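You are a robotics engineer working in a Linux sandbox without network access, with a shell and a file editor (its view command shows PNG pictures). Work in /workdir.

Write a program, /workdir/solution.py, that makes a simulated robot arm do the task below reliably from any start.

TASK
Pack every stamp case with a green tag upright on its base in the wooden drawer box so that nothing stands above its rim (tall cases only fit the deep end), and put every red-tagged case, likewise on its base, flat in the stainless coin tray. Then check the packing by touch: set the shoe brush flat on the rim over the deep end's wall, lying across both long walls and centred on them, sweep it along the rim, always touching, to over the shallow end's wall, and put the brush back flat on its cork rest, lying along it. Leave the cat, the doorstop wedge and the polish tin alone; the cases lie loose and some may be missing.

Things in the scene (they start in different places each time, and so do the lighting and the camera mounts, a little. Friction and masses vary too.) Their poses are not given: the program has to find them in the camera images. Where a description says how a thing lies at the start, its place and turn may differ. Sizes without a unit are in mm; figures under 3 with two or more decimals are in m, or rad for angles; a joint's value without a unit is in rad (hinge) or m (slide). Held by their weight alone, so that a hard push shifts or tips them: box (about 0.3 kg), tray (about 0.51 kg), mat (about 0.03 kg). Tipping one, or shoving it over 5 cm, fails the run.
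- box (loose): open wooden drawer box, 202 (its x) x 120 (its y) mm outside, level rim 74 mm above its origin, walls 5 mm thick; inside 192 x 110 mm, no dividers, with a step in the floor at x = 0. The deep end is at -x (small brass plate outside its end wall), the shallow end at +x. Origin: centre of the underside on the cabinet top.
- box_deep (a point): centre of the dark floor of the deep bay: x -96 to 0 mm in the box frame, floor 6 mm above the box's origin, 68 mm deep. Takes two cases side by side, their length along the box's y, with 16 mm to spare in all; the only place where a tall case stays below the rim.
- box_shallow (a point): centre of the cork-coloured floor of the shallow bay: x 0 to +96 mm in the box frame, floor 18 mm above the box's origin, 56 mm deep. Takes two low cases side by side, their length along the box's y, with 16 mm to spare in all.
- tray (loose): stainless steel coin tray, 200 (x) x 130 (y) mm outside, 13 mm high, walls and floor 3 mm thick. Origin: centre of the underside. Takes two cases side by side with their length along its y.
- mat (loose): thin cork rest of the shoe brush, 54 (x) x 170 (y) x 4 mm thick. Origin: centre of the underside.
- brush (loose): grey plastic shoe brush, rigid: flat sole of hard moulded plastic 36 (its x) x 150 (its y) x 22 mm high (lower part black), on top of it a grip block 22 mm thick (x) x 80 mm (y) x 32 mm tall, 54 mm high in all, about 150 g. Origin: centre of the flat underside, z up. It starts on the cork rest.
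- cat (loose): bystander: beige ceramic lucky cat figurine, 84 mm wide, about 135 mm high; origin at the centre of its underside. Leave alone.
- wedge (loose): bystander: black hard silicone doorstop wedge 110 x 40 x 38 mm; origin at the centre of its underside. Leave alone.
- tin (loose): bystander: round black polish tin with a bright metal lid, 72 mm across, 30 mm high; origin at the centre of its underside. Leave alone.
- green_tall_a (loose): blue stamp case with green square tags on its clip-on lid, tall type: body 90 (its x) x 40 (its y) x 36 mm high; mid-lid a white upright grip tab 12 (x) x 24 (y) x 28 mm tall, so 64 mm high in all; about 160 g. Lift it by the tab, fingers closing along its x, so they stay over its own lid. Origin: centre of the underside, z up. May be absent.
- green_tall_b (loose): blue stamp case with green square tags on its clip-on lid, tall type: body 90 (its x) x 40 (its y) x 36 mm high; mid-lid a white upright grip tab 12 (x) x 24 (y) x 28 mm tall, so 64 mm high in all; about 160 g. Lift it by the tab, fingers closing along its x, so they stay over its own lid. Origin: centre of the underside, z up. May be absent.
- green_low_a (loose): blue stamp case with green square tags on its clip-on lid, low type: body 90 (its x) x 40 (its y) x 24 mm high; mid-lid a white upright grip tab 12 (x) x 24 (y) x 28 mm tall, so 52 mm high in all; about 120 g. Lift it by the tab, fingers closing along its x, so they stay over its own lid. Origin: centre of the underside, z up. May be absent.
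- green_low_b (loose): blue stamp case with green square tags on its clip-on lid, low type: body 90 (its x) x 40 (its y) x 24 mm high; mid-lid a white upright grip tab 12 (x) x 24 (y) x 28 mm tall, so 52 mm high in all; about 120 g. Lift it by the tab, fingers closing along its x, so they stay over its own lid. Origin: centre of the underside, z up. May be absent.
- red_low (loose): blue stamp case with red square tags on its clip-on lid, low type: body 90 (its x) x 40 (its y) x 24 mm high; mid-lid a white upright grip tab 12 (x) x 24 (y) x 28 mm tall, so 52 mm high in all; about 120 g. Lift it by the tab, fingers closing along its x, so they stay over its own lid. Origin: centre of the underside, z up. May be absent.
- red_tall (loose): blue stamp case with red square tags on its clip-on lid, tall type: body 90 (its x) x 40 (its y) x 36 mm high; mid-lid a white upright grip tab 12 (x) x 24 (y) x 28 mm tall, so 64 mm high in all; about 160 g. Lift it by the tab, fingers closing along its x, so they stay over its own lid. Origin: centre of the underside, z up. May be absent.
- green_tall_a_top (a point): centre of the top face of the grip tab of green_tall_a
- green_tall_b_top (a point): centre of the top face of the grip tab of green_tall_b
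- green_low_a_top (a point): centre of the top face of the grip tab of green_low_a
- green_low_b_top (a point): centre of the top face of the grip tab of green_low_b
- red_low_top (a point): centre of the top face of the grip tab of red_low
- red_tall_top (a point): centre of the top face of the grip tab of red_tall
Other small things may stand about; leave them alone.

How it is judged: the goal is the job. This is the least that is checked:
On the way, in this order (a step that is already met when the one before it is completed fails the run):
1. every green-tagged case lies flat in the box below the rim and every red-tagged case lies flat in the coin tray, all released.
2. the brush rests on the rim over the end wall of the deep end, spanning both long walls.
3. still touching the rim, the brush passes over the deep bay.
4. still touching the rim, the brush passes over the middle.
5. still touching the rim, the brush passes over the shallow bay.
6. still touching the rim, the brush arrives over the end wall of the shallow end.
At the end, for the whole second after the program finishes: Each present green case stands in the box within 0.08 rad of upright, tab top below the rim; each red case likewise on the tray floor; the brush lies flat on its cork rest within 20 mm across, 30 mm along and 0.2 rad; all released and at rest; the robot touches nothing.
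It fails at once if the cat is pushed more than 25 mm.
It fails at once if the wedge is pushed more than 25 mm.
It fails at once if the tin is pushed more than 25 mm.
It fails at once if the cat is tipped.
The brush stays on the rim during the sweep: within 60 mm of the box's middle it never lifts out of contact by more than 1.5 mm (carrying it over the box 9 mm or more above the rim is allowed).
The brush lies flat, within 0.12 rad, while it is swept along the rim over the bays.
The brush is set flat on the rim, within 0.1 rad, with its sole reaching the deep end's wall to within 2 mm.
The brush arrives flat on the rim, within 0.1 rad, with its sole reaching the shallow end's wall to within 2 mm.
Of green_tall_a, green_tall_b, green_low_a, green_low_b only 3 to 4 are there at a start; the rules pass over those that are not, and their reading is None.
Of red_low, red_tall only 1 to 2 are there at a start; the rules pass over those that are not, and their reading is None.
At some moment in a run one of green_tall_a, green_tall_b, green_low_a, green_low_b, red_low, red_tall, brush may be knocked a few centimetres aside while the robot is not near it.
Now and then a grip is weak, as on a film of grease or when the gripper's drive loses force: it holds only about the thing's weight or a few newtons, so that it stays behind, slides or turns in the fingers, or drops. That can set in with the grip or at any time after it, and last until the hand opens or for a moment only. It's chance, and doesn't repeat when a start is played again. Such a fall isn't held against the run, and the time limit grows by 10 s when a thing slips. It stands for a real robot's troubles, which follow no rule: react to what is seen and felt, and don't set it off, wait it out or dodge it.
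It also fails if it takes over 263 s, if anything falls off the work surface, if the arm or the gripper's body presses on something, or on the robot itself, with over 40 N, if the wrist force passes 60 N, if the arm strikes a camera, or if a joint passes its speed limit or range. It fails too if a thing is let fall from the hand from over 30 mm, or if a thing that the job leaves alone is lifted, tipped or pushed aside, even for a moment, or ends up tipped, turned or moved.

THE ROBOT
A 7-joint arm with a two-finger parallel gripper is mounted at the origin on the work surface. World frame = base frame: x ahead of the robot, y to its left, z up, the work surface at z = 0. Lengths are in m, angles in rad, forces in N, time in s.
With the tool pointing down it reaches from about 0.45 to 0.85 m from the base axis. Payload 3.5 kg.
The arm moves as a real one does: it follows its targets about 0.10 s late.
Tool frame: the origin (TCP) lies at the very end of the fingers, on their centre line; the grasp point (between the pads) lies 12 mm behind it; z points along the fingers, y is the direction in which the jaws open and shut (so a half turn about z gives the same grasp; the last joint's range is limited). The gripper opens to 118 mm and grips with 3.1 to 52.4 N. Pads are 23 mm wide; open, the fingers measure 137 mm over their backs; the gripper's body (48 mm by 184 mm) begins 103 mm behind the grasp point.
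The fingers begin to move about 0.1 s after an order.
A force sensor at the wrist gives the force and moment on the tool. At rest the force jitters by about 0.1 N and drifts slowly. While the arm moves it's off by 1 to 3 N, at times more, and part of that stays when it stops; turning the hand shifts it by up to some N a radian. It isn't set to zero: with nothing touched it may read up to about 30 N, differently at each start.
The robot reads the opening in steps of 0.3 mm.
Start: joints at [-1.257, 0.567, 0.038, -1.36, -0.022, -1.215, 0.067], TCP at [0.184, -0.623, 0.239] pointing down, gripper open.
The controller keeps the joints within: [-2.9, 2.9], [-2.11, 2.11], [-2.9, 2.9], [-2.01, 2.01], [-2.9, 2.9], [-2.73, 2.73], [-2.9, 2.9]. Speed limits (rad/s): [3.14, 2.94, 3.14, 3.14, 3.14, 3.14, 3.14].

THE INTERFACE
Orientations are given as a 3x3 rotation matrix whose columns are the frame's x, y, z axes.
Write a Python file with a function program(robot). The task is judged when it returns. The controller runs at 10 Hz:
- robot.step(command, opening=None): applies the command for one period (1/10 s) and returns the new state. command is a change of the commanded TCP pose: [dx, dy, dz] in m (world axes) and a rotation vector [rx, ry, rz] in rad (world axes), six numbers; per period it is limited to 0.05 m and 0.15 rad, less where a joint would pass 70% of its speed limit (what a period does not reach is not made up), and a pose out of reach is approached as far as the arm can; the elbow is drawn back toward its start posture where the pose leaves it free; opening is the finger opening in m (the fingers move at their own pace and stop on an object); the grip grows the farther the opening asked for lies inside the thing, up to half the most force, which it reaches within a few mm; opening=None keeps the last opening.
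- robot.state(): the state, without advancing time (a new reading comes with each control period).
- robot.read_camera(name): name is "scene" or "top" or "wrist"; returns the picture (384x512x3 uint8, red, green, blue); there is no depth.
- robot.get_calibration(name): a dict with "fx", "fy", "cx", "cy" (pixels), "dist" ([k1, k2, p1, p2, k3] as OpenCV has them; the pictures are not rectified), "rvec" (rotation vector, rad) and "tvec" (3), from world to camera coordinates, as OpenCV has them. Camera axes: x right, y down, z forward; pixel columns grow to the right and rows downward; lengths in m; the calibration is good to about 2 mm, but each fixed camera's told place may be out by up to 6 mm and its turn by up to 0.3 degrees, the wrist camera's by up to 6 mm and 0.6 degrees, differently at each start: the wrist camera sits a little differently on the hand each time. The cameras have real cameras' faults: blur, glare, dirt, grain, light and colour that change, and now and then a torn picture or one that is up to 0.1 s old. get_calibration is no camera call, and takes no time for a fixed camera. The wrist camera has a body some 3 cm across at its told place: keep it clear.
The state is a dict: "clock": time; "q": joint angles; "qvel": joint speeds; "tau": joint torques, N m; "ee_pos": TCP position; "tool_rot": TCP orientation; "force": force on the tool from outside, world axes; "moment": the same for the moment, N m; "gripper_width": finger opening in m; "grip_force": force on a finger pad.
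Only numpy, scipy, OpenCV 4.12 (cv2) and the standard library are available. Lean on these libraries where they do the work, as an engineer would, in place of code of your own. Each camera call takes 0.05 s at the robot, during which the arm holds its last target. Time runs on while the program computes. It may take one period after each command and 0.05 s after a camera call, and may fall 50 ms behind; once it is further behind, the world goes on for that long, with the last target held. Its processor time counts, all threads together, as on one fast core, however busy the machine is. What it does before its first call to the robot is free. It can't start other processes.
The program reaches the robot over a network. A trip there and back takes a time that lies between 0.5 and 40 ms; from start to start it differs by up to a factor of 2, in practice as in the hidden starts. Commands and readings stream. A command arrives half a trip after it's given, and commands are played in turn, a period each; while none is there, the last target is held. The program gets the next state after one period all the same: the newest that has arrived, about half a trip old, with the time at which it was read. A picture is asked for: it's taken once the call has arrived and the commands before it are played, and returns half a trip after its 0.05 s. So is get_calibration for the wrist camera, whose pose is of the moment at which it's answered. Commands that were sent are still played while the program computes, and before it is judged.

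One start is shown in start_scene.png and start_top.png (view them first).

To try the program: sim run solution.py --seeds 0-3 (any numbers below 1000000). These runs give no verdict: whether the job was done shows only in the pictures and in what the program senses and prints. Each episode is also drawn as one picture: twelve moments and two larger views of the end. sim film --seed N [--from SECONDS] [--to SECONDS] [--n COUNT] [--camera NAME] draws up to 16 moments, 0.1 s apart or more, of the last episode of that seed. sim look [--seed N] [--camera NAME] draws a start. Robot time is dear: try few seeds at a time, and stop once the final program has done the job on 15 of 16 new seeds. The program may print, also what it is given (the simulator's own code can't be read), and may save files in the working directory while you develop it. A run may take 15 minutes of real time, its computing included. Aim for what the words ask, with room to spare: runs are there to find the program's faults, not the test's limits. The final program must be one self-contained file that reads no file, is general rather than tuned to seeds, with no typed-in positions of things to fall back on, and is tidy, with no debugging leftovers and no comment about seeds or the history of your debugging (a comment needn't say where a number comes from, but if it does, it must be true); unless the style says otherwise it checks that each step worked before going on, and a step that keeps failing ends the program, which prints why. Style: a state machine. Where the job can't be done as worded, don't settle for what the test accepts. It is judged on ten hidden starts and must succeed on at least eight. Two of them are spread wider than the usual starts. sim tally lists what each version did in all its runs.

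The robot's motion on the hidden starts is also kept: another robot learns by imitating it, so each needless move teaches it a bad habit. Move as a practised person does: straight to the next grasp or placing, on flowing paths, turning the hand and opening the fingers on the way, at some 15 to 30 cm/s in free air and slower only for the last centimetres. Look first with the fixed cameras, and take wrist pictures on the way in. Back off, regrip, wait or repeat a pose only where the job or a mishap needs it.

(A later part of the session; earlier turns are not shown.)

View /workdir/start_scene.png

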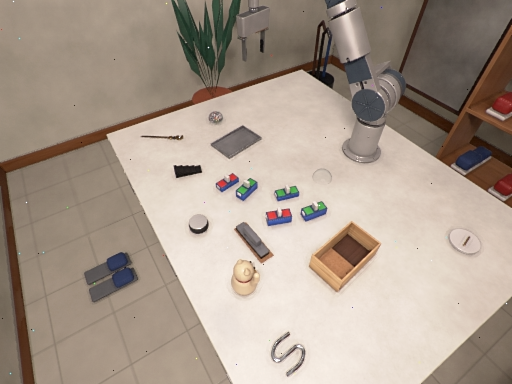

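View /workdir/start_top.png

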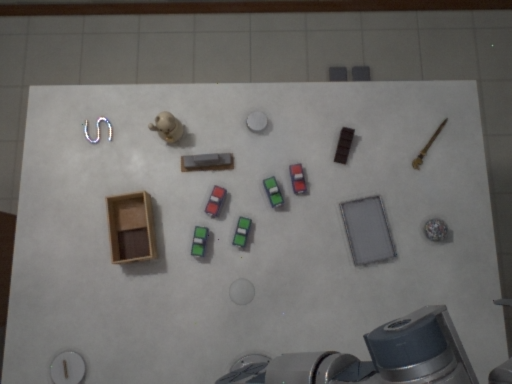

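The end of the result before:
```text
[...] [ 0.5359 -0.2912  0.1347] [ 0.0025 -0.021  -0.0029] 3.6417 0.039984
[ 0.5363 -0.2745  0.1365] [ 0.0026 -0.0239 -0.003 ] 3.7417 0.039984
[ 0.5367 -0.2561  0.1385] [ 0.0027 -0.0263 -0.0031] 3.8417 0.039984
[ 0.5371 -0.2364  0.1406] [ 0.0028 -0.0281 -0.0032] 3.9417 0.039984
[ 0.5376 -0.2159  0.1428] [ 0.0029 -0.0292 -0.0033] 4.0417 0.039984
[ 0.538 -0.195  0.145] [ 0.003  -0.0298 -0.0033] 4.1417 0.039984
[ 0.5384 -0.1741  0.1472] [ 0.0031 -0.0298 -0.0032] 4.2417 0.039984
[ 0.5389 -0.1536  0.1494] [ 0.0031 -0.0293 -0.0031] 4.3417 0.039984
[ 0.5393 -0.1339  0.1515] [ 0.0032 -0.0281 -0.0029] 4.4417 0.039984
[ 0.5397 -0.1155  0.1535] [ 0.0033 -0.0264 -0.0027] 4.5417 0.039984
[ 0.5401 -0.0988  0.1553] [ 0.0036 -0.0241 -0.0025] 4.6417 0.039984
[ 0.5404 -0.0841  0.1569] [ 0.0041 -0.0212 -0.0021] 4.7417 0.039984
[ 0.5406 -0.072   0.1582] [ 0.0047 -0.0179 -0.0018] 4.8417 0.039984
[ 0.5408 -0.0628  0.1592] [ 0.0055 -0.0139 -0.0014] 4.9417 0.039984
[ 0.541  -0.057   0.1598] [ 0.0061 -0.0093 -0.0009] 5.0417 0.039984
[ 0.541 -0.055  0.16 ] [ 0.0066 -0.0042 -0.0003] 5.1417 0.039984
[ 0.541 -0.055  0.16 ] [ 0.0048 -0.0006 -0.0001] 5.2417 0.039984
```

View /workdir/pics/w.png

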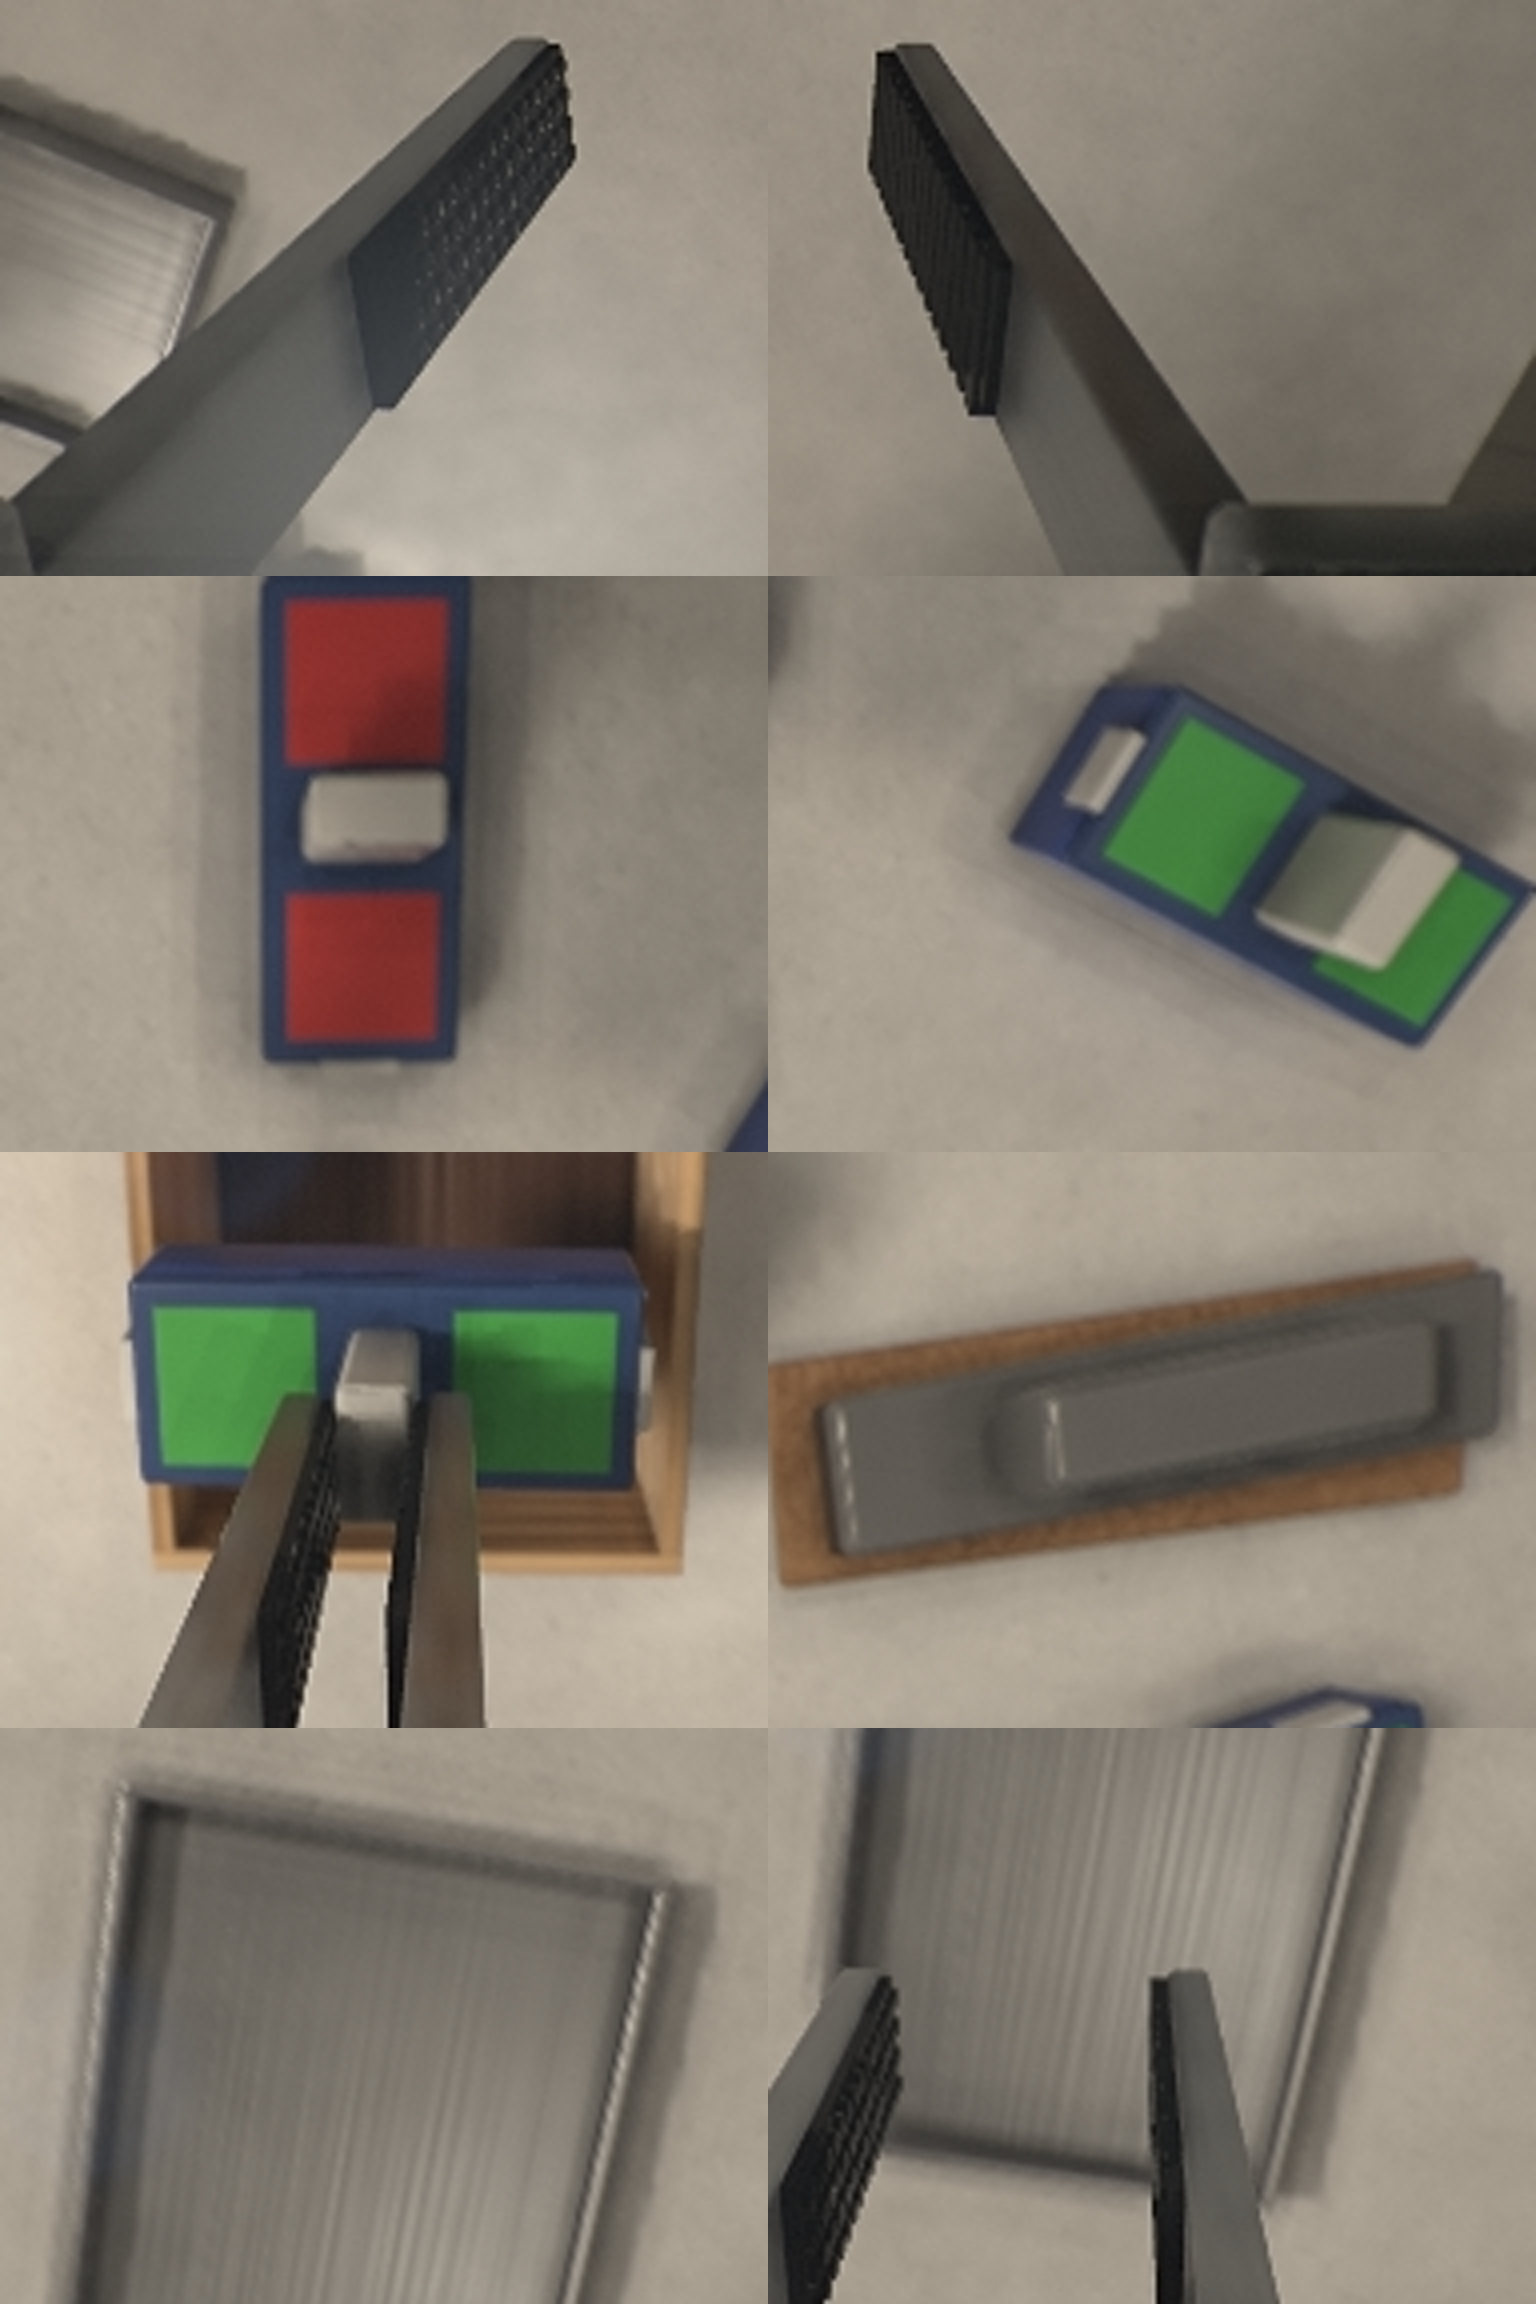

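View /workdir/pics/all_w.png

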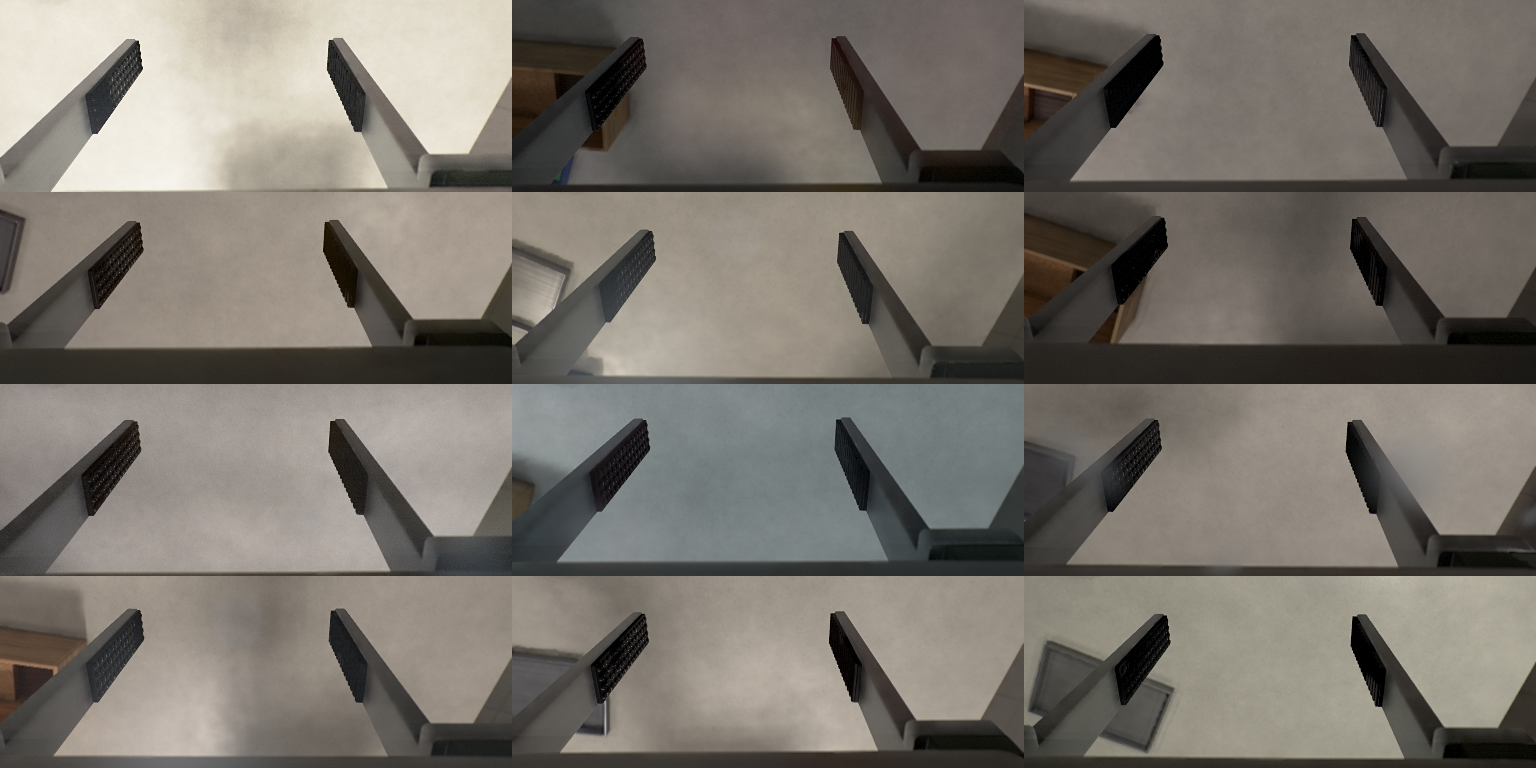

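```bash
cd /workdir; cat > dev/p1_vision.py <<'E'
import itertools
from dataclasses import dataclass

import cv2
import numpy as np
from scipy.spatial.transform import Rotation

cv2.setNumThreads(1)

MM = 1e-3


# --------------------------------------------------------------------------
# Poses (4x4 matrices)
# --------------------------------------------------------------------------

def pose(position=(0, 0, 0), rotation=np.eye(3)):
    T = np.eye(4)
    T[:3, :3], T[:3, 3] = rotation, position
    return T


def turn(rotvec):
    return cv2.Rodrigues(np.asarray(rotvec, float))[0]


def rotvec(rotation):
    return Rotation.from_matrix(rotation).as_rotvec()


def flat(x, y, z=0.0, yaw=0.0):
    """Pose of a thing that stands level."""
    return pose((x, y, z), turn((0, 0, yaw)))


def inverse(T):
    return pose(-T[:3, :3].T @ T[:3, 3], T[:3, :3].T)


def apply(T, points):
    return np.asarray(points) @ T[:3, :3].T + T[:3, 3]


def yaw_of(T):
    return np.arctan2(T[1, 0], T[0, 0])


def tilt_of(T):
    return np.arccos(np.clip(T[2, 2], -1, 1))


def wrap(angle, period=2 * np.pi):
    return (angle + period / 2) % period - period / 2


def gap(A, B):
    """Horizontal distance between two poses."""
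    return np.linalg.norm(A[:2, 3] - B[:2, 3])


# --------------------------------------------------------------------------
# Shapes: blocks that hide things, and edges that show in pictures
# --------------------------------------------------------------------------

# Change of (red, green, blue) met on crossing an edge inwards; ANY is unsigned.
ANY = (0, 0, 0)
DARKER = (-0.4, -0.4, -0.4)
BRIGHTER = (0.4, 0.4, 0.4)
TO_BLUE = (-1.0, -0.5, 1.0)
TO_WOOD = (1.0, 0, -1.2)
TO_GREY = (-1.0, 0, 0.5)
TO_TAG = {"green": (-0.3, 1.2, -0.9), "red": (1.2, -0.3, -0.9)}


class Shape:
    """A rigid thing in its own frame. Sizes are given in mm and kept in m."""

    def __init__(self, spacing):
        self.spacing = spacing
        self.blocks = np.empty((0, 2, 3))
        # Per edge point: place, tangent, inward direction, both face normals,
        # colour change as an outline, weight as an outline and as a crease.
        self.points = np.empty((0, 20))

    def block(self, low, high):
        self.blocks = np.concatenate([self.blocks, np.array([[low, high]]) * MM])
        return self

    def edge(self, a, b, inward, colour, faces=((0, 0, 1), (0, 0, -1)), weight=1.0, crease=0.0):
        a, b = np.array(a, float), np.array(b, float)
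        length = np.linalg.norm(b - a)
        count = max(2, round(length / self.spacing))
        places = a + np.outer((np.arange(count) + 0.75) / (count + 0.5), b - a)
        rest = np.r_[(b - a) / length, inward, faces[0], faces[1], colour, weight, crease]
        self.points = np.vstack([self.points, np.c_[places * MM, np.tile(rest, (count, 1))]])
        return self

    def rectangle(self, low, high, z, colour, weight=1.0):
        (x0, y0), (x1, y1) = low, high
        for a, b, inward in (((x0, y0), (x1, y0), (0, 1, 0)), ((x0, y1), (x1, y1), (0, -1, 0)),
                             ((x0, y0), (x0, y1), (1, 0, 0)), ((x1, y0), (x1, y1), (-1, 0, 0))):
            self.edge((*a, z), (*b, z), inward, colour, weight=weight)
        return self

    def cuboid(self, low, high, colour, weight=1.0, crease=0.0):
        """The twelve edges of a block."""
        ends, axes = np.array([low, high], float), np.eye(3)
        for along, i, j in itertools.product(range(3), (0, 1), (0, 1)):
            u, v = (along + 1) % 3, (along + 2) % 3
            a, b = ends.copy()
            a[u] = b[u] = ends[i, u]
            a[v] = b[v] = ends[j, v]
            faces = axes[u] * (2 * i - 1), axes[v] * (2 * j - 1)
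            self.edge(a, b, -faces[0] - faces[1], colour, faces, weight, crease)
        return self

    def solid(self, low, high, colour, weight=1.0, crease=0.0):
        return self.block(low, high).cuboid(low, high, colour, weight, crease)

    def hides(self, points, eye):
        """Which points cannot be seen from the eye (all in the shape's frame)."""
        ray = eye - points
        ray = np.where(np.abs(ray) < 1e-9, 1e-9, ray)[:, None]
        t0 = (self.blocks[:, 0] + 0.4 * MM - points[:, None]) / ray
        t1 = (self.blocks[:, 1] - 0.4 * MM - points[:, None]) / ray
        enter, leave = np.minimum(t0, t1).max(2), np.maximum(t0, t1).min(2)
        return ((enter < leave) & (leave > 0) & (enter < 1)).any(1)


TAG_NEAR, TAG_FAR, TAG_SIDE = 12.0, 41.0, 16.0      # tag edges from the lid's centre, mm


def case_shape(colour, lid):
    shape = Shape(5).solid((-45, -20, 0), (45, 20, lid), TO_BLUE, 0.7)
    shape.solid((-6, -12, lid), (6, 12, lid + 28), BRIGHTER, 0.3)
    shape.rectangle((TAG_NEAR, -TAG_SIDE), (TAG_FAR, TAG_SIDE), lid, TO_TAG[colour])
    return shape.rectangle((-TAG_FAR, -TAG_SIDE), (-TAG_NEAR, TAG_SIDE), lid, TO_TAG[colour])


def box_shape():
    shape = Shape(7).cuboid((-101, -60, 0), (101, 60, 74), TO_WOOD, crease=0.7)
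    shape.block((-101, -60, 0), (-96, 60, 74)).block((96, -60, 0), (101, 60, 74))
    shape.block((-101, -60, 0), (101, -55, 74)).block((-101, 55, 0), (101, 60, 74))
    shape.block((-101, -60, 0), (101, 60, 6)).block((0, -60, 0), (101, 60, 18))
    shape.rectangle((-96, -55), (96, 55), 74, DARKER, 0.7)
    return shape.edge((0, -55, 18), (0, 55, 18), (1, 0, 0), BRIGHTER)


def tray_shape():
    shape = Shape(8).cuboid((-100, -65, 0), (100, 65, 13), ANY, crease=0.5)
    shape.block((-100, -65, 0), (-97, 65, 13)).block((97, -65, 0), (100, 65, 13))
    shape.block((-100, -65, 0), (100, -62, 13)).block((-100, 62, 0), (100, 65, 13))
    shape.block((-100, -65, 0), (100, 65, 3))
    return shape.rectangle((-97, -62), (97, 62), 13, ANY, 0.5).rectangle((-97, -62), (97, 62), 3, ANY, 0.5)


def brush_shape():
    shape = Shape(5).solid((-18, -75, 0), (18, 75, 22), TO_GREY)
    return shape.solid((-11, -40, 22), (11, 40, 54), ANY, 0.4, crease=0.3)


LID = {"low": 24, "tall": 36}
CASES = {(colour, size): case_shape(colour, lid) for colour in TO_TAG for size, lid in LID.items()}
BOX, TRAY, BRUSH = box_shape(), tray_shape(), brush_shape()
MAT = Shape(5).solid((-27, -85, 0), (27, 85, 4), TO_WOOD)


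# --------------------------------------------------------------------------
# Pictures
# --------------------------------------------------------------------------

class View:
    """A picture, scaled so that the work surface is white, with its camera."""

    def __init__(self, image, calibration, camera=None, hidden_by=()):
        self.calibration = calibration
        if camera is None:
            camera = inverse(pose(calibration["tvec"], turn(calibration["rvec"])))
        self.camera = camera
        self.hidden_by = list(hidden_by)
        sample = image[96:288:4, 96:416:4].reshape(-1, 3).astype(np.float32)
        brightness = sample.min(1)
        white = np.median(sample[brightness >= np.percentile(brightness, 60)], axis=0) + 1
        self.image = cv2.GaussianBlur(image, (3, 3), 0.7).astype(np.float32) / white

    def project(self, points):
        c = self.calibration
        k1, k2, p1, p2, k3 = c["dist"]
        local = apply(inverse(self.camera), points)
        depth = np.maximum(local[..., 2], 1e-3)
        x, y = np.clip(local[..., 0] / depth, -1.2, 1.2), np.clip(local[..., 1] / depth, -1.2, 1.2)
        r2 = x * x + y * y
        radial = 1 + r2 * (k1 + r2 * (k2 + r2 * k3))
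        u = x * radial + 2 * p1 * x * y + p2 * (r2 + 2 * x * x)
        v = y * radial + 2 * p2 * x * y + p1 * (r2 + 2 * y * y)
        return np.stack([c["fx"] * u + c["cx"], c["fy"] * v + c["cy"]], -1)

    def sample(self, pixels):
        return cv2.remap(self.image, pixels.astype(np.float32), None, cv2.INTER_LINEAR,
                         borderMode=cv2.BORDER_REPLICATE)

    def sees(self, points, others=()):
        pixels = self.project(points)
        seen = ((pixels > 3) & (pixels < np.array(self.image.shape[1::-1]) - 4)).all(1)
        for shape, T in [*self.hidden_by, *others]:
            back = inverse(T)
            seen &= ~shape.hides(apply(back, points), apply(back, self.camera[:3, 3]))
        return seen


class Edges:
    """The visible edge points of a posed shape, and the contrast across each."""

    def __init__(self, view, shape, T, others, reach):
        rows = shape.points
        eye = apply(inverse(T), view.camera[:3, 3]) - rows[:, :3]
        facing = ((eye * rows[:, 9:12]).sum(1) > 0).astype(int) + ((eye * rows[:, 12:15]).sum(1) > 0)
        weight = np.choose(facing, [0, rows[:, 18], rows[:, 19]])
        keep = np.flatnonzero(weight > 0)
        self.possible = weight.sum()
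        keep = keep[view.sees(apply(T, rows[keep, :3]), [(shape, T), *others])]
        rows, self.weight, self.reach = rows[keep], weight[keep], reach
        if not len(keep):
            self.slope, self.contrast = np.empty((0, 6)), np.empty((0, 2 * reach + 1))
            return

        def moved(direction):
            return (view.project(apply(T, rows[:, :3] + 1e-4 * direction)) - self.pixels) / 1e-4

        self.pixels = view.project(apply(T, rows[:, :3]))
        normal = moved(rows[:, 3:6])[:, ::-1] * (1, -1)
        normal /= np.linalg.norm(normal, axis=1, keepdims=True) + 1e-9
        normal *= np.where((moved(rows[:, 6:9]) * normal).sum(1) < 0, -1, 1)[:, None]
        # Pixels along the normal per unit of shift and turn in the shape's own frame.
        shift = np.stack([(moved(axis) * normal).sum(1) for axis in np.eye(3)], 1)
        self.slope = np.c_[shift, np.cross(rows[:, :3], shift)]

        steps = np.arange(-reach - 1, reach + 2)
        colours = view.sample(self.pixels[:, None] + steps[:, None] * normal[:, None])
        level = cv2.blur(colours.mean(2), (7, 1))[:, 1:-1] + 0.15
        change = colours[:, 2:] - colours[:, :-2]
        expected = np.where(facing[keep, None] == 1, rows[:, 15:18], 0)
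        contrast = np.where(expected.any(1)[:, None], np.einsum("nsc,nc->ns", change, expected),
                            0.6 * np.linalg.norm(change, axis=2)).clip(0) / level
        self.contrast = contrast / (contrast + 0.15)


@dataclass
class Fit:
    pose: np.ndarray
    score: float        # mean contrast under the visible edges, 0 to 1
    seen: float         # share of the edges that was in sight


def fit(views, shape, T, search, spread=None, others=()):
    """Fit a shape's edges to pictures.

    search and spread hold six numbers: shifts along and turns about the shape's
    own axes. A grid of +-search is tried first; the best pose is then refined,
    held loosely to it by the standard deviations in spread (zero means fixed).
    """
    search = np.array(search, float)
    spread = search if spread is None else np.array(spread, float)

    def look(reach):
        parts = [Edges(view, shape, T, others, reach) for view in views]
        slope, contrast, weight = (np.concatenate([getattr(p, name) for p in parts])
                                   for name in ("slope", "contrast", "weight"))
        return slope, contrast, weight, weight.sum() / sum(p.possible for p in parts)

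    def shifted(delta):
        return T @ pose(delta[:3], turn(delta[3:]))

    slope, contrast, weight, seen = look(0)
    if len(weight) < 12:
        return Fit(T, 0.0, seen)

    pixels = np.percentile(np.abs(slope), 95, axis=0) * search
    if pixels.max() > 2:
        coarse = max(1.5, (np.prod(2 * pixels[pixels > 1]) / 2500) ** (1 / (pixels > 1).sum()))
        axes = [np.linspace(-s, s, 2 * round(p / coarse) + 1) if round(p / coarse) else [0.0]
                for s, p in zip(search, pixels)]
        grid = np.stack(np.meshgrid(*axes), -1).reshape(-1, 6)
        reach = int((np.abs(slope) @ search).max()) + 2
        slope, contrast, weight, _ = look(reach)
        if coarse > 2:
            contrast = cv2.dilate(contrast, np.ones((1, 3), np.uint8))
        table = (contrast * weight[:, None]).astype(np.float32).ravel()
        start = np.arange(len(weight)) * (2 * reach + 1) + reach + 0.5
        index = (grid.astype(np.float32) @ slope.T.astype(np.float32) + start.astype(np.float32))
        T = shifted(grid[table[index.astype(np.int32)].sum(1).argmax()])

    free, total = spread > 0, np.zeros(6)
    for reach in (4, 3, 3):
        slope, contrast, weight, seen = look(reach)
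        if len(weight) < 12:
            return Fit(T, 0.0, seen)
        steps = np.arange(-reach, reach + 1)
        peak = (contrast * np.exp(-0.5 * (steps / reach) ** 2))[:, 1:-1].argmax(1) + 1
        left, middle, right = (contrast[np.arange(len(peak)), peak + k] for k in (-1, 0, 1))
        offset = steps[peak] + np.clip(0.5 * (right - left) / np.maximum(2 * middle - left - right, 1e-6), -1, 1)
        J, delta = slope[:, free], np.zeros(6)
        stiffness = np.diag(spread[free] ** -2.0)
        for _ in range(4):
            w = weight * middle ** 2 / (1 + (offset - J @ delta[free]) ** 2)
            delta[free] = np.linalg.solve(J.T @ (J * w[:, None]) + stiffness,
                                          J.T @ (w * offset) - stiffness @ total[free])
        total += delta
        T = shifted(delta)
    _, contrast, weight, seen = look(1)
    score = (contrast @ (0.25, 0.5, 0.25)) @ weight / max(weight.sum(), 1e-9)
    return Fit(T, float(score), seen)


def on_table(shift, yaw):
    """Search or spread for a thing that can only slide and turn on its base."""
    return shift, shift, 0, 0, 0, yaw
E
cat > dev/p2_detect.py <<'E'


# --------------------------------------------------------------------------
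# Finding things: templates turned over plan views
# --------------------------------------------------------------------------

class Plan:
    """A level grid on which pictures are laid out as if seen from straight above."""

    def __init__(self, low, high, cell):
        self.cell = cell
        axes = [np.arange(a, b, cell) for a, b in zip(low, high)]
        self.xy = np.stack(np.meshgrid(*axes, indexing="ij"), -1)

    def colours(self, view, z, even_out=True):
        """The picture's colours at height z, as a share of the surface's own."""
        image = view.sample(view.project(np.dstack([self.xy, np.full(self.xy.shape[:2], z)])))
        if not even_out:
            return image
        small = cv2.resize(image, None, fx=self.cell / 0.012, fy=self.cell / 0.012, interpolation=cv2.INTER_AREA)
        surface = cv2.medianBlur((small * 128).clip(1, 255).astype(np.uint8), 29).astype(np.float32) / 128
        return image / cv2.resize(cv2.blur(surface, (5, 5)), image.shape[1::-1])

    def patch(self, yaw, size, rectangles):
        """A template: rectangles (x, y, half x, half y, value) in mm, turned by yaw."""
        axis = np.arange(-round(size * MM / self.cell), round(size * MM / self.cell) + 1) * self.cell / MM
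        a, b = np.meshgrid(axis, axis, indexing="ij")
        x, y = a * np.cos(yaw) + b * np.sin(yaw), b * np.cos(yaw) - a * np.sin(yaw)
        template = np.zeros(a.shape, np.float32)
        for cx, cy, hx, hy, value in rectangles:
            inside = np.minimum(hx - np.abs(x - cx), hy - np.abs(y - cy)) * MM / self.cell
            template += value * (inside + 0.5).clip(0, 1)
        return template / template.clip(0).sum()

    def match(self, image, yaw, size, rectangles):
        return cv2.filter2D(image, -1, self.patch(yaw, size, rectangles), borderType=cv2.BORDER_CONSTANT)

    def within(self, T, half_x, half_y):
        local = np.abs((self.xy - T[:2, 3]) @ T[:2, :2])
        return (local[..., 0] < half_x) & (local[..., 1] < half_y)

    def peaks(self, scorer, turns, count, apart):
        """The best (score, pose) pairs of scorer(yaw), a map, over half a turn."""
        yaws = np.arange(turns) * np.pi / turns
        scores = np.array([scorer(yaw) for yaw in yaws])
        best, found = scores.max(0), []
        for _ in range(count):
            i, j = np.unravel_index(best.argmax(), best.shape)
            found.append((float(best[i, j]), flat(*self.xy[i, j], 0, yaws[scores[:, i, j].argmax()])))
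            best[self.within(found[-1][1], *apart)] = -np.inf
        return found


def tint(image, name):
    """How clearly each pixel has a colour, 0 to 1."""
    r, g, b = cv2.split(image)
    amount, full = {"green": lambda: (g - np.maximum(r, b), 0.25),
                    "red": lambda: (r - np.maximum(g, b) - (g - b).clip(0), 0.35),
                    "blue": lambda: (b - np.maximum(r, g), 0.2),
                    "wood": lambda: (np.minimum(r - b, 2.5 * (g - b)), 0.3)}[name]()
    return (amount / (np.maximum(np.maximum(r, g), b) + 0.1) / full - 0.1).clip(0, 1)


def agreed(maps, slack=3):
    """Mean of the cameras' score maps, allowing for their calibration errors."""
    return np.mean([0.2 * m + 0.8 * cv2.dilate(m, np.ones((slack, slack), np.uint8)) for m in maps], 0)


TAGS = [(26.5, 0, 14.5, 16, 1.6), (-26.5, 0, 14.5, 16, 1.6), (0, 0, 50, 25, -0.6)]


def case_candidates(plan, views, colour, count, z=0.0, even_out=True):
    """Likely poses of upright cases with tags of this colour, best first."""
    tags = [tint(plan.colours(view, z + 0.03, even_out), colour) for view in views]
    peaks = plan.peaks(lambda yaw: agreed([plan.match(t, yaw, 56, TAGS) for t in tags]), 18, count, (0.035, 0.03))
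    return [flat(*T[:2, 3], z, yaw_of(T)) for score, T in peaks if score > 0.2]


def fit_case(views, colour, T, search, others=()):
    """Fit the low and the tall type; returns {size: fit}."""
    return {size: fit(views, CASES[colour, size], T, search, others=others) for size in LID}


def fit_each(views, shape, T, search, others=()):
    """Fit a level thing in each fixed camera on its own and average the results."""
    fits = [fit([view], shape, T, search, others=others) for view in views]
    fits = [fit([view], shape, f.pose, on_table(0.005, 0.05), others=others) for view, f in zip(views, fits)]
    weights = np.array([(f.score * f.seen) ** 2 + 1e-9 for f in fits])
    x, y = np.average([f.pose[:2, 3] for f in fits], 0, weights)
    yaw = yaw_of(T) + np.average([wrap(yaw_of(f.pose) - yaw_of(T)) for f in fits], 0, weights)
    seen = np.array([f.seen for f in fits])
    return Fit(flat(x, y, T[2, 3], yaw), np.average([f.score for f in fits], 0, seen + 1e-9), seen.max())


WORKSPACE = (0.25, -0.65), (0.97, 0.65)
HALF_TURN = flat(0, 0, 0, np.pi)


def find_box(views):
    plan = Plan(*WORKSPACE, 0.006)
    wood = [tint(plan.colours(view, 0.04), "wood") for view in views]
    outline = [(0, 0, 105, 64, 1.5), (0, 0, 135, 94, -0.5)]
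    _, T = plan.peaks(lambda yaw: agreed([plan.match(w, yaw, 165, outline) for w in wood]), 24, 1, (0, 0))[0]
    found = fit_each(views, BOX, T, on_table(0.025, 0.2))

    def floor_brightness(T):
        """How much brighter the floor is at +x than at -x."""
        total = 0.0
        for view in views:
            levels = []
            for side, z in ((1, 0.018), (-1, 0.006)):
                spots = apply(T, [(side * x, y, z) for x in np.linspace(0.01, 0.085, 8)
                                  for y in np.linspace(-0.045, 0.045, 8)])
                spots = spots[view.sees(spots, [(BOX, T)])]
                if len(spots) > 8:
                    levels.append(np.log(np.median(view.sample(view.project(spots)[None])[..., 0]) + 0.05))
            total += levels[0] - levels[1] if len(levels) == 2 else 0.0
        return total

    T = max(found.pose, found.pose @ HALF_TURN, key=floor_brightness)
    return fit_each(views, BOX, T, on_table(0.012, 0.06))


def find_tray(views, box):
    plan = Plan(*WORKSPACE, 0.004)
    fields = []
    for view in views:
        image = plan.colours(view, 0.008)
        coloured = np.max([tint(image, name) for name in ("green", "red", "blue", "wood")], 0) > 0.6
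        grey = image.mean(2)
        gx, gy = cv2.Sobel(grey, -1, 0, 1) / 8, cv2.Sobel(grey, -1, 1, 0) / 8
        gain = cv2.erode(1 - coloured.astype(np.float32), np.ones((3, 3))) / (gx * gx + gy * gy + 0.03 ** 2)
        gain[plan.within(box, 0.115, 0.075)] = 0
        fields.append(((gx * gx - gy * gy) * gain, 2 * gx * gy * gain))
    sides = [(98, 0, 6, 58, 1), (-98, 0, 6, 58, 1), (0, 63, 92, 6, -1), (0, -63, 92, 6, -1)]

    def scorer(yaw):
        return agreed([plan.match(c * np.float32(np.cos(2 * yaw)) + s * np.float32(np.sin(2 * yaw)), yaw, 125, sides)
                       for c, s in fields])

    _, T = plan.peaks(scorer, 36, 1, (0, 0))[0]
    return fit_each(views, TRAY, T, on_table(0.012, 0.08), [(BOX, box)])


def find_mat(views, box):
    """The cork rest shows as a frame of cork round the dark brush."""
    plan = Plan(*WORKSPACE, 0.004)
    maps = []
    for view in views:
        image = plan.colours(view, 0.008)
        cork = tint(image, "wood")
        tagged = np.max([tint(image, name) for name in ("green", "blue")], 0)
        dark = ((0.9 - image[..., 2]) / 0.3).clip(0, 1) - 2 * tagged
        cork[plan.within(box, 0.11, 0.07)] = dark[plan.within(box, 0.11, 0.07)] = 0
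        maps.append((cork, dark))
    frame = [(0, 0, 28, 86, 1.5), (0, 0, 17, 74, -1.5), (0, 0, 40, 98, -0.5)]
    body = [(0, 0, 27, 85, 2), (0, 0, 40, 98, -1)]

    def scorer(yaw):
        return agreed([plan.match(cork, yaw, 106, frame) + plan.match(dark, yaw, 106, body) for cork, dark in maps])

    _, T = plan.peaks(scorer, 36, 1, (0, 0))[0]
    return fit_each(views, MAT, T, on_table(0.012, 0.08), [(BOX, box), (BRUSH, T @ flat(0, 0, 0.004))])


def find_cat(views, box):
    """The cat is the beige thing that both cameras see well above the surface."""
    plan = Plan(*WORKSPACE, 0.006)
    beige = np.min([(2 * tint(plan.colours(view, 0.07), "wood")).clip(0, 1) for view in views], 0)
    beige[plan.within(box, 0.115, 0.075)] = 0
    score, T = plan.peaks(lambda yaw: plan.match(beige, yaw, 36, [(0, 0, 30, 30, 1)]), 1, 1, (0, 0))[0]
    return Fit(T, score, 1.0)
E
cat > dev/lib.py <<'E'
import pickle,time
exec(open("/workdir/dev/p1_vision.py").read()+open("/workdir/dev/p2_detect.py").read())
np.set_printoptions(precision=4,suppress=True,linewidth=160)
def draw(view,items,k=2,gain=170):
    im=cv2.resize((view.image*gain).clip(0,255).astype(np.uint8)[...,::-1],None,fx=k,fy=k,interpolation=cv2.INTER_CUBIC).copy()
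    for sh,T in items:
        e=Edges(view,sh,T,[],1)
        if len(e.weight):
            for p in e.pixels: cv2.circle(im,tuple(((p+.5)*k-.5).round().astype(int)),0 if k<3 else 1,(0,255,255),-1)
    return im
def xyy(T): return np.r_[T[:3,3],yaw_of(T)]
E
cat > dev/t1.py <<'E'
import sys,glob
from lib import *
out=[]
for f in sys.argv[1:]:
    d=pickle.load(open(f,"rb"));t=time.process_time()
    V=[View(d[n][0],d[n+"_cal"]) for n in("top","scene")]
    box=find_box(V);tray=find_tray(V,box.pose);mat=find_mat(V,box.pose);cat=find_cat(V,box.pose)
    br=fit_each(V,BRUSH,mat.pose@flat(0,0,.004),on_table(.012,.1))
    items=[(BOX,box.pose),(TRAY,tray.pose),(MAT,mat.pose),(BRUSH,br.pose),(Shape(8).rectangle((-40,-40),(40,40),70,ANY),cat.pose)]
    print(f,*[f"{n} {xyy(o.pose)[[0,1,3]].round(2)} {o.score:.2f}" for n,o in zip("box tray mat brush cat".split(),(box,tray,mat,br,cat))])
    plan=Plan(*WORKSPACE,.004)
    for col,n in(("green",6),("red",4)):
        for T in case_candidates(plan,V,col,n):
            fs={s:fit_each(V,CASES[col,s],T,on_table(.012,.15),[(BOX,box.pose)]) for s in LID}
            s=max(fs,key=lambda s:fs[s].score);items.append((CASES[col,s],fs[s].pose))
            print("   ",col,s,xyy(fs[s].pose),[round(x.score,2) for x in fs.values()])
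    print("   t",time.process_time()-t)
    out.append(np.hstack([draw(V[0],items)[150:570,130:890],draw(V[1],items)[180:600,250:800]]))
for k in range(0,len(out),4): cv2.imwrite(f"/workdir/pics/det{k//4}.png",np.vstack(out[k:k+4]))
E
cd dev; OMP_NUM_THREADS=1 python3 t1.py ../data/g{0..11}.pkl
```

```text
../data/g0.pkl box [ 0.49  0.33 -0.19] 0.52 tray [ 0.63 -0.27  0.09] 0.49 mat [0.67 0.06 0.08] 0.29 brush [0.67 0.06 0.09] 0.35 cat [0.78 0.18 0.  ] 0.80
    green low [ 0.5649 -0.0799  0.      1.5503] [np.float64(0.55), np.float64(0.54)]
    green tall [0.426  0.2083 0.     3.0502] [np.float64(0.52), np.float64(0.54)]
    green tall [0.5291 0.0207 0.     0.0654] [np.float64(0.47), np.float64(0.49)]
    green tall [ 0.559  -0.0119  0.      1.7187] [np.float64(0.33), np.float64(0.36)]
    green low [ 0.5907 -0.0514  0.      0.1233] [np.float64(0.23), np.float64(0.23)]
    green low [ 0.5666 -0.1318  0.      1.5929] [np.float64(0.25), np.float64(0.25)]
    red tall [0.6728 0.2093 0.     0.27  ] [np.float64(0.54), np.float64(0.55)]
    red tall [0.692  0.2415 0.     1.742 ] [np.float64(0.24), np.float64(0.25)]
    red tall [0.6993 0.1903 0.     1.7856] [np.float64(0.26), np.float64(0.29)]
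    red tall [0.6554 0.178  0.     1.8405] [np.float64(0.31), np.float64(0.32)]
   t 7.143627207
../data/g1.pkl box [ 0.43 -0.38  0.18] 0.54 tray [ 0.6   0.4  -0.03] 0.59 mat [ 0.7  -0.08  3.1 ] 0.50 brush [ 0.71 -0.08  3.06] 0.45 cat [0.74 0.26 0.  ] 0.93
    green tall [ 0.4799 -0.0535  0.      1.8852] [np.float64(0.56), np.float64(0.57)]
    green low [0.6331 0.0565 0.     0.645 ] [np.float64(0.57), np.float64(0.56)]
    green low [ 0.4184 -0.2054  0.      1.476 ] [np.float64(0.55), np.float64(0.53)]
    green tall [ 0.5941 -0.1955  0.      1.0852] [np.float64(0.52), np.float64(0.54)]
    green tall [ 0.4481 -0.0372  0.      0.2394] [np.float64(0.27), np.float64(0.28)]
    green low [0.6724 0.0867 0.     0.6723] [np.float64(0.26), np.float64(0.26)]
    red tall [0.4409 0.1893 0.     2.2846] [np.float64(0.55), np.float64(0.56)]
    red low [0.5366 0.1499 0.     0.7445] [np.float64(0.52), np.float64(0.51)]
    red low [0.485  0.1497 0.     2.6563] [np.float64(0.33), np.float64(0.32)]
    red low [0.4058 0.2279 0.     2.1899] [np.float64(0.26), np.float64(0.25)]
   t 6.997692954
../data/g2.pkl box [ 0.48 -0.36  0.04] 0.52 tray [0.48 0.32 3.  ] 0.55 mat [ 0.69  0.09 -0.02] 0.46 brush [ 0.69  0.09 -0.02] 0.34 cat [0.76 0.24 0.  ] 0.86
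    green low [0.586  0.1327 0.     2.2097] [np.float64(0.56), np.float64(0.53)]
    green low [0.4962 0.0576 0.     2.55  ] [np.float64(0.56), np.float64(0.54)]
    green tall [ 0.5613 -0.0386  0.      1.1279] [np.float64(0.52), np.float64(0.54)]
    green low [0.5832 0.0046 0.     1.0786] [np.float64(0.28), np.float64(0.27)]
    green low [0.6168 0.0906 0.     2.205 ] [np.float64(0.25), np.float64(0.24)]
    green low [0.5544 0.1736 0.     2.2498] [np.float64(0.25), np.float64(0.24)]
    red low [ 0.614  -0.1259  0.      0.3863] [np.float64(0.55), np.float64(0.53)]
    red low [ 0.6635 -0.1119  0.      0.156 ] [np.float64(0.24), np.float64(0.23)]
    red low [ 0.5648 -0.1423  0.      0.2632] [np.float64(0.25), np.float64(0.25)]
    red low [ 0.6227 -0.0954  0.      2.219 ] [np.float64(0.24), np.float64(0.22)]
   t 6.955294417999999
../data/g3.pkl box [ 0.59  0.32 -0.17] 0.54 tray [ 0.58 -0.41  3.02] 0.56 mat [ 0.66  0.1  -0.02] 0.46 brush [0.67 0.11 0.04] 0.41 cat [0.78 0.26 0.  ] 0.72
    green tall [ 0.5027 -0.0983  0.      0.0169] [np.float64(0.54), np.float64(0.55)]
    green tall [ 0.4886 -0.1813  0.      2.8052] [np.float64(0.52), np.float64(0.53)]
    green low [0.5382 0.0512 0.     1.1711] [np.float64(0.53), np.float64(0.53)]
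    green low [0.4259 0.1658 0.     1.0327] [np.float64(0.5), np.float64(0.5)]
    green tall [ 0.5765  0.0723  0.     -0.2372] [np.float64(0.25), np.float64(0.25)]
    green low [0.5251 0.086  0.     2.7143] [np.float64(0.25), np.float64(0.24)]
    red tall [ 0.6061 -0.032   0.     -0.0465] [np.float64(0.51), np.float64(0.51)]
    red low [ 0.6301 -0.1179  0.      0.2338] [np.float64(0.54), np.float64(0.51)]
    red tall [ 0.6579 -0.0362  0.     -0.1135] [np.float64(0.25), np.float64(0.26)]
    red low [ 0.5525 -0.0376  0.      0.1126] [np.float64(0.25), np.float64(0.25)]
   t 7.240261520000001
../data/g4.pkl box [ 0.54  0.27 -0.17] 0.56 tray [ 0.54 -0.33  2.96] 0.57 mat [ 0.71  0.09 -0.02] 0.49 brush [0.71 0.09 0.03] 0.43 cat [0.77 0.26 0.  ] 0.93
    green low [0.4811 0.1219 0.     1.946 ] [np.float64(0.55), np.float64(0.53)]
    green tall [ 0.4134 -0.1727  0.      0.0205] [np.float64(0.57), np.float64(0.58)]
    green tall [0.5897 0.0461 0.     0.2062] [np.float64(0.55), np.float64(0.56)]
    green low [ 0.5399 -0.0558  0.      0.4986] [np.float64(0.56), np.float64(0.55)]
    green low [0.4607 0.1693 0.     2.0182] [np.float64(0.31), np.float64(0.31)]
    green tall [0.6407 0.0533 0.     0.1018] [np.float64(0.25), np.float64(0.26)]
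    red tall [0.4307 0.0365 0.     2.4343] [np.float64(0.54), np.float64(0.55)]
    red low [ 0.5628 -0.1728  0.      2.0667] [np.float64(0.55), np.float64(0.52)]
    red low [0.3885 0.0658 0.     2.4537] [np.float64(0.26), np.float64(0.25)]
    red low [ 0.4685 -0.0001  0.      2.4556] [np.float64(0.25), np.float64(0.25)]
   t 7.0148526849999975
../data/g5.pkl box [ 0.42 -0.39 -0.08] 0.51 tray [0.44 0.28 2.97] 0.54 mat [ 0.66  0.1  -0.02] 0.43 brush [ 0.67  0.1  -0.02] 0.46 cat [0.77 0.21 0.  ] 0.86
    green low [0.4448 0.0779 0.     1.6252] [np.float64(0.58), np.float64(0.55)]
    green tall [ 0.5535 -0.0343  0.      0.1727] [np.float64(0.56), np.float64(0.58)]
    green low [ 0.6278 -0.1017  0.      0.8667] [np.float64(0.56), np.float64(0.55)]
    green tall [ 0.3966 -0.1777  0.      0.5802] [np.float64(0.56), np.float64(0.57)]
    green low [0.4413 0.1291 0.     1.6607] [np.float64(0.27), np.float64(0.26)]
    green tall [ 0.5721 -0.0047  0.      1.7839] [np.float64(0.25), np.float64(0.26)]
    red tall [0.5172 0.098  0.     1.3834] [np.float64(0.54), np.float64(0.56)]
    red low [ 0.4292 -0.0415  0.      2.965 ] [np.float64(0.53), np.float64(0.51)]
    red tall [ 0.5477  0.119   0.     -0.1396] [np.float64(0.25), np.float64(0.26)]
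    red tall [0.5196 0.1485 0.     1.689 ] [np.float64(0.26), np.float64(0.26)]
   t 7.186160661999999
../data/g6.pkl box [ 0.52  0.23 -0.04] 0.53 tray [ 0.63 -0.28  3.08] 0.51 mat [0.57 0.01 3.02] 0.43 brush [0.58 0.01 3.01] 0.41 cat [0.69 0.26 0.  ] 0.89
    green low [ 0.6834 -0.1463  0.      2.7619] [np.float64(0.58), np.float64(0.55)]
    green tall [ 0.4156 -0.0827  0.      1.8863] [np.float64(0.55), np.float64(0.56)]
    green tall [0.4218 0.0878 0.     1.3584] [np.float64(0.55), np.float64(0.56)]
    green low [0.484  0.0384 0.     1.2132] [np.float64(0.55), np.float64(0.55)]
    green tall [ 0.3995 -0.0342  0.      1.8952] [np.float64(0.28), np.float64(0.28)]
    green low [ 0.6346 -0.1281  0.      2.8132] [np.float64(0.25), np.float64(0.24)]
    red tall [0.67   0.0122 0.     1.5562] [np.float64(0.54), np.float64(0.56)]
    red low [0.6722 0.0606 0.     1.502 ] [np.float64(0.26), np.float64(0.26)]
    red tall [ 0.6969  0.0371  0.     -0.0157] [np.float64(0.31), np.float64(0.32)]
    red tall [0.6458 0.0357 0.     0.0678] [np.float64(0.3), np.float64(0.31)]
   t 7.121511860999995
../data/g7.pkl box [ 0.57 -0.29 -0.11] 0.56 tray [0.51 0.36 0.13] 0.56 mat [ 0.65 -0.04  3.08] 0.39 brush [ 0.65 -0.04  3.14] 0.42 cat [0.78 0.21 0.  ] 0.85
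    green tall [0.6091 0.1234 0.     2.6249] [np.float64(0.57), np.float64(0.58)]
    green tall [0.4973 0.0498 0.     1.8154] [np.float64(0.57), np.float64(0.59)]
    green low [0.5016 0.185  0.     0.5998] [np.float64(0.56), np.float64(0.55)]
    green low [0.5427 0.2144 0.     0.5905] [np.float64(0.28), np.float64(0.27)]
    green tall [0.486  0.1002 0.     1.7742] [np.float64(0.27), np.float64(0.27)]
    green low [0.653  0.095  0.     2.6446] [np.float64(0.25), np.float64(0.25)]
    red tall [ 0.4641 -0.0729  0.      2.414 ] [np.float64(0.55), np.float64(0.56)]
    red low [ 0.4237 -0.0419  0.      2.3736] [np.float64(0.26), np.float64(0.26)]
    red low [ 0.4992 -0.1143  0.      2.3145] [np.float64(0.25), np.float64(0.25)]
    red low [ 0.4603 -0.0413  0.      0.8454] [np.float64(0.28), np.float64(0.28)]
   t 7.5585724219999975
../data/g8.pkl box [0.37 0.36 0.11] 0.52 tray [ 0.53 -0.34 -0.05] 0.53 mat [0.68 0.07 3.06] 0.40 brush [0.68 0.08 3.05] 0.44 cat [0.71 0.24 0.  ] 0.93
    green low [ 0.6428 -0.1984  0.      0.2186] [np.float64(0.59), np.float64(0.56)]
    green tall [ 0.6316 -0.0997  0.      2.5093] [np.float64(0.55), np.float64(0.56)]
    green tall [ 0.5443 -0.1577  0.      0.3085] [np.float64(0.55), np.float64(0.57)]
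    green low [0.4566 0.0153 0.     0.3703] [np.float64(0.49), np.float64(0.48)]
    green tall [ 0.5881 -0.1689  0.      2.3214] [np.float64(0.35), np.float64(0.35)]
    green tall [ 0.6573 -0.1422  0.      1.75  ] [np.float64(0.33), np.float64(0.34)]
    red tall [0.4659 0.1996 0.     1.3728] [np.float64(0.55), np.float64(0.57)]
    red low [0.5564 0.0727 0.     1.4477] [np.float64(0.54), np.float64(0.53)]
    red tall [0.4743 0.2505 0.     1.4671] [np.float64(0.27), np.float64(0.27)]
    red tall [ 0.4966  0.2197  0.     -0.1915] [np.float64(0.26), np.float64(0.27)]
   t 7.6246506929999995
../data/g9.pkl box [ 0.48 -0.35  0.12] 0.52 tray [0.55 0.35 0.17] 0.45 mat [ 0.71 -0.01  3.02] 0.41 brush [ 0.71 -0.    2.99] 0.42 cat [0.7  0.19 0.  ] 0.63
    green low [ 0.4239 -0.0989  0.      2.9533] [np.float64(0.58), np.float64(0.55)]
    green low [0.4825 0.1586 0.     0.4509] [np.float64(0.56), np.float64(0.55)]
    green tall [ 0.6039 -0.1635  0.      1.6026] [np.float64(0.56), np.float64(0.57)]
    green tall [ 0.5192 -0.1925  0.      1.5028] [np.float64(0.57), np.float64(0.58)]
    green low [ 0.4752 -0.1082  0.     -0.1684] [np.float64(0.26), np.float64(0.25)]
    green low [0.5261 0.1797 0.     0.4075] [np.float64(0.25), np.float64(0.24)]
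    red low [ 0.5965 -0.0517  0.      2.5819] [np.float64(0.55), np.float64(0.53)]
    red tall [0.5011 0.0192 0.     0.8634] [np.float64(0.5), np.float64(0.52)]
    red low [ 0.6394 -0.081   0.      2.4907] [np.float64(0.26), np.float64(0.25)]
    red low [ 0.586  -0.0152  0.      1.3837] [np.float64(0.22), np.float64(0.22)]
   t 6.9641081090000085
../data/g10.pkl box [ 0.49  0.31 -0.14] 0.55 tray [ 0.45 -0.31  0.13] 0.53 mat [ 0.7  -0.01  0.01] 0.45 brush [ 0.7  -0.   -0.03] 0.44 cat [0.71 0.25 0.  ] 0.77
    green low [ 0.4944 -0.0879  0.      2.8244] [np.float64(0.58), np.float64(0.55)]
    green low [0.4205 0.1056 0.     1.0213] [np.float64(0.56), np.float64(0.55)]
    green tall [0.4748 0.0353 0.     1.0559] [np.float64(0.54), np.float64(0.56)]
    green low [ 0.4439 -0.0766  0.     -0.1401] [np.float64(0.27), np.float64(0.26)]
    green tall [0.4851 0.0858 0.     1.6072] [np.float64(0.27), np.float64(0.28)]
    green low [0.4489 0.1493 0.     0.9877] [np.float64(0.27), np.float64(0.27)]
    red tall [0.5953 0.1118 0.     0.1356] [np.float64(0.55), np.float64(0.57)]
    red low [0.6435 0.1162 0.     0.1102] [np.float64(0.27), np.float64(0.26)]
    red tall [0.621  0.0905 0.     1.6828] [np.float64(0.27), np.float64(0.27)]
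    red tall [0.5442 0.1075 0.     0.0302] [np.float64(0.28), np.float64(0.29)]
   t 6.994761894999996
../data/g11.pkl box [ 0.46  0.4  -0.18] 0.52 tray [ 0.39 -0.32  3.01] 0.39 mat [ 0.65 -0.1   0.04] 0.39 brush [ 0.65 -0.1   0.06] 0.41 cat [0.71 0.21 0.  ] 0.26
    green tall [ 0.5735 -0.2124  0.      2.1212] [np.float64(0.49), np.float64(0.51)]
    green low [ 0.542  -0.0397  0.      2.3868] [np.float64(0.48), np.float64(0.46)]
    green tall [ 0.4404 -0.0026  0.      1.8825] [np.float64(0.4), np.float64(0.41)]
    green low [0.3975 0.1423 0.     0.6616] [np.float64(0.41), np.float64(0.4)]
    green tall [ 0.613  -0.2318  0.      0.015 ] [np.float64(0.22), np.float64(0.22)]
    green low [ 0.5502 -0.1754  0.      2.0138] [np.float64(0.26), np.float64(0.25)]
    red low [0.5135 0.1293 0.     2.4171] [np.float64(0.48), np.float64(0.46)]
    red tall [ 0.4904 -0.1215  0.      3.0199] [np.float64(0.4), np.float64(0.41)]
    red low [0.5493 0.092  0.     2.253 ] [np.float64(0.23), np.float64(0.22)]
    red low [0.5162 0.0925 0.     0.8517] [np.float64(0.24), np.float64(0.23)]
   t 7.477244256999995
```

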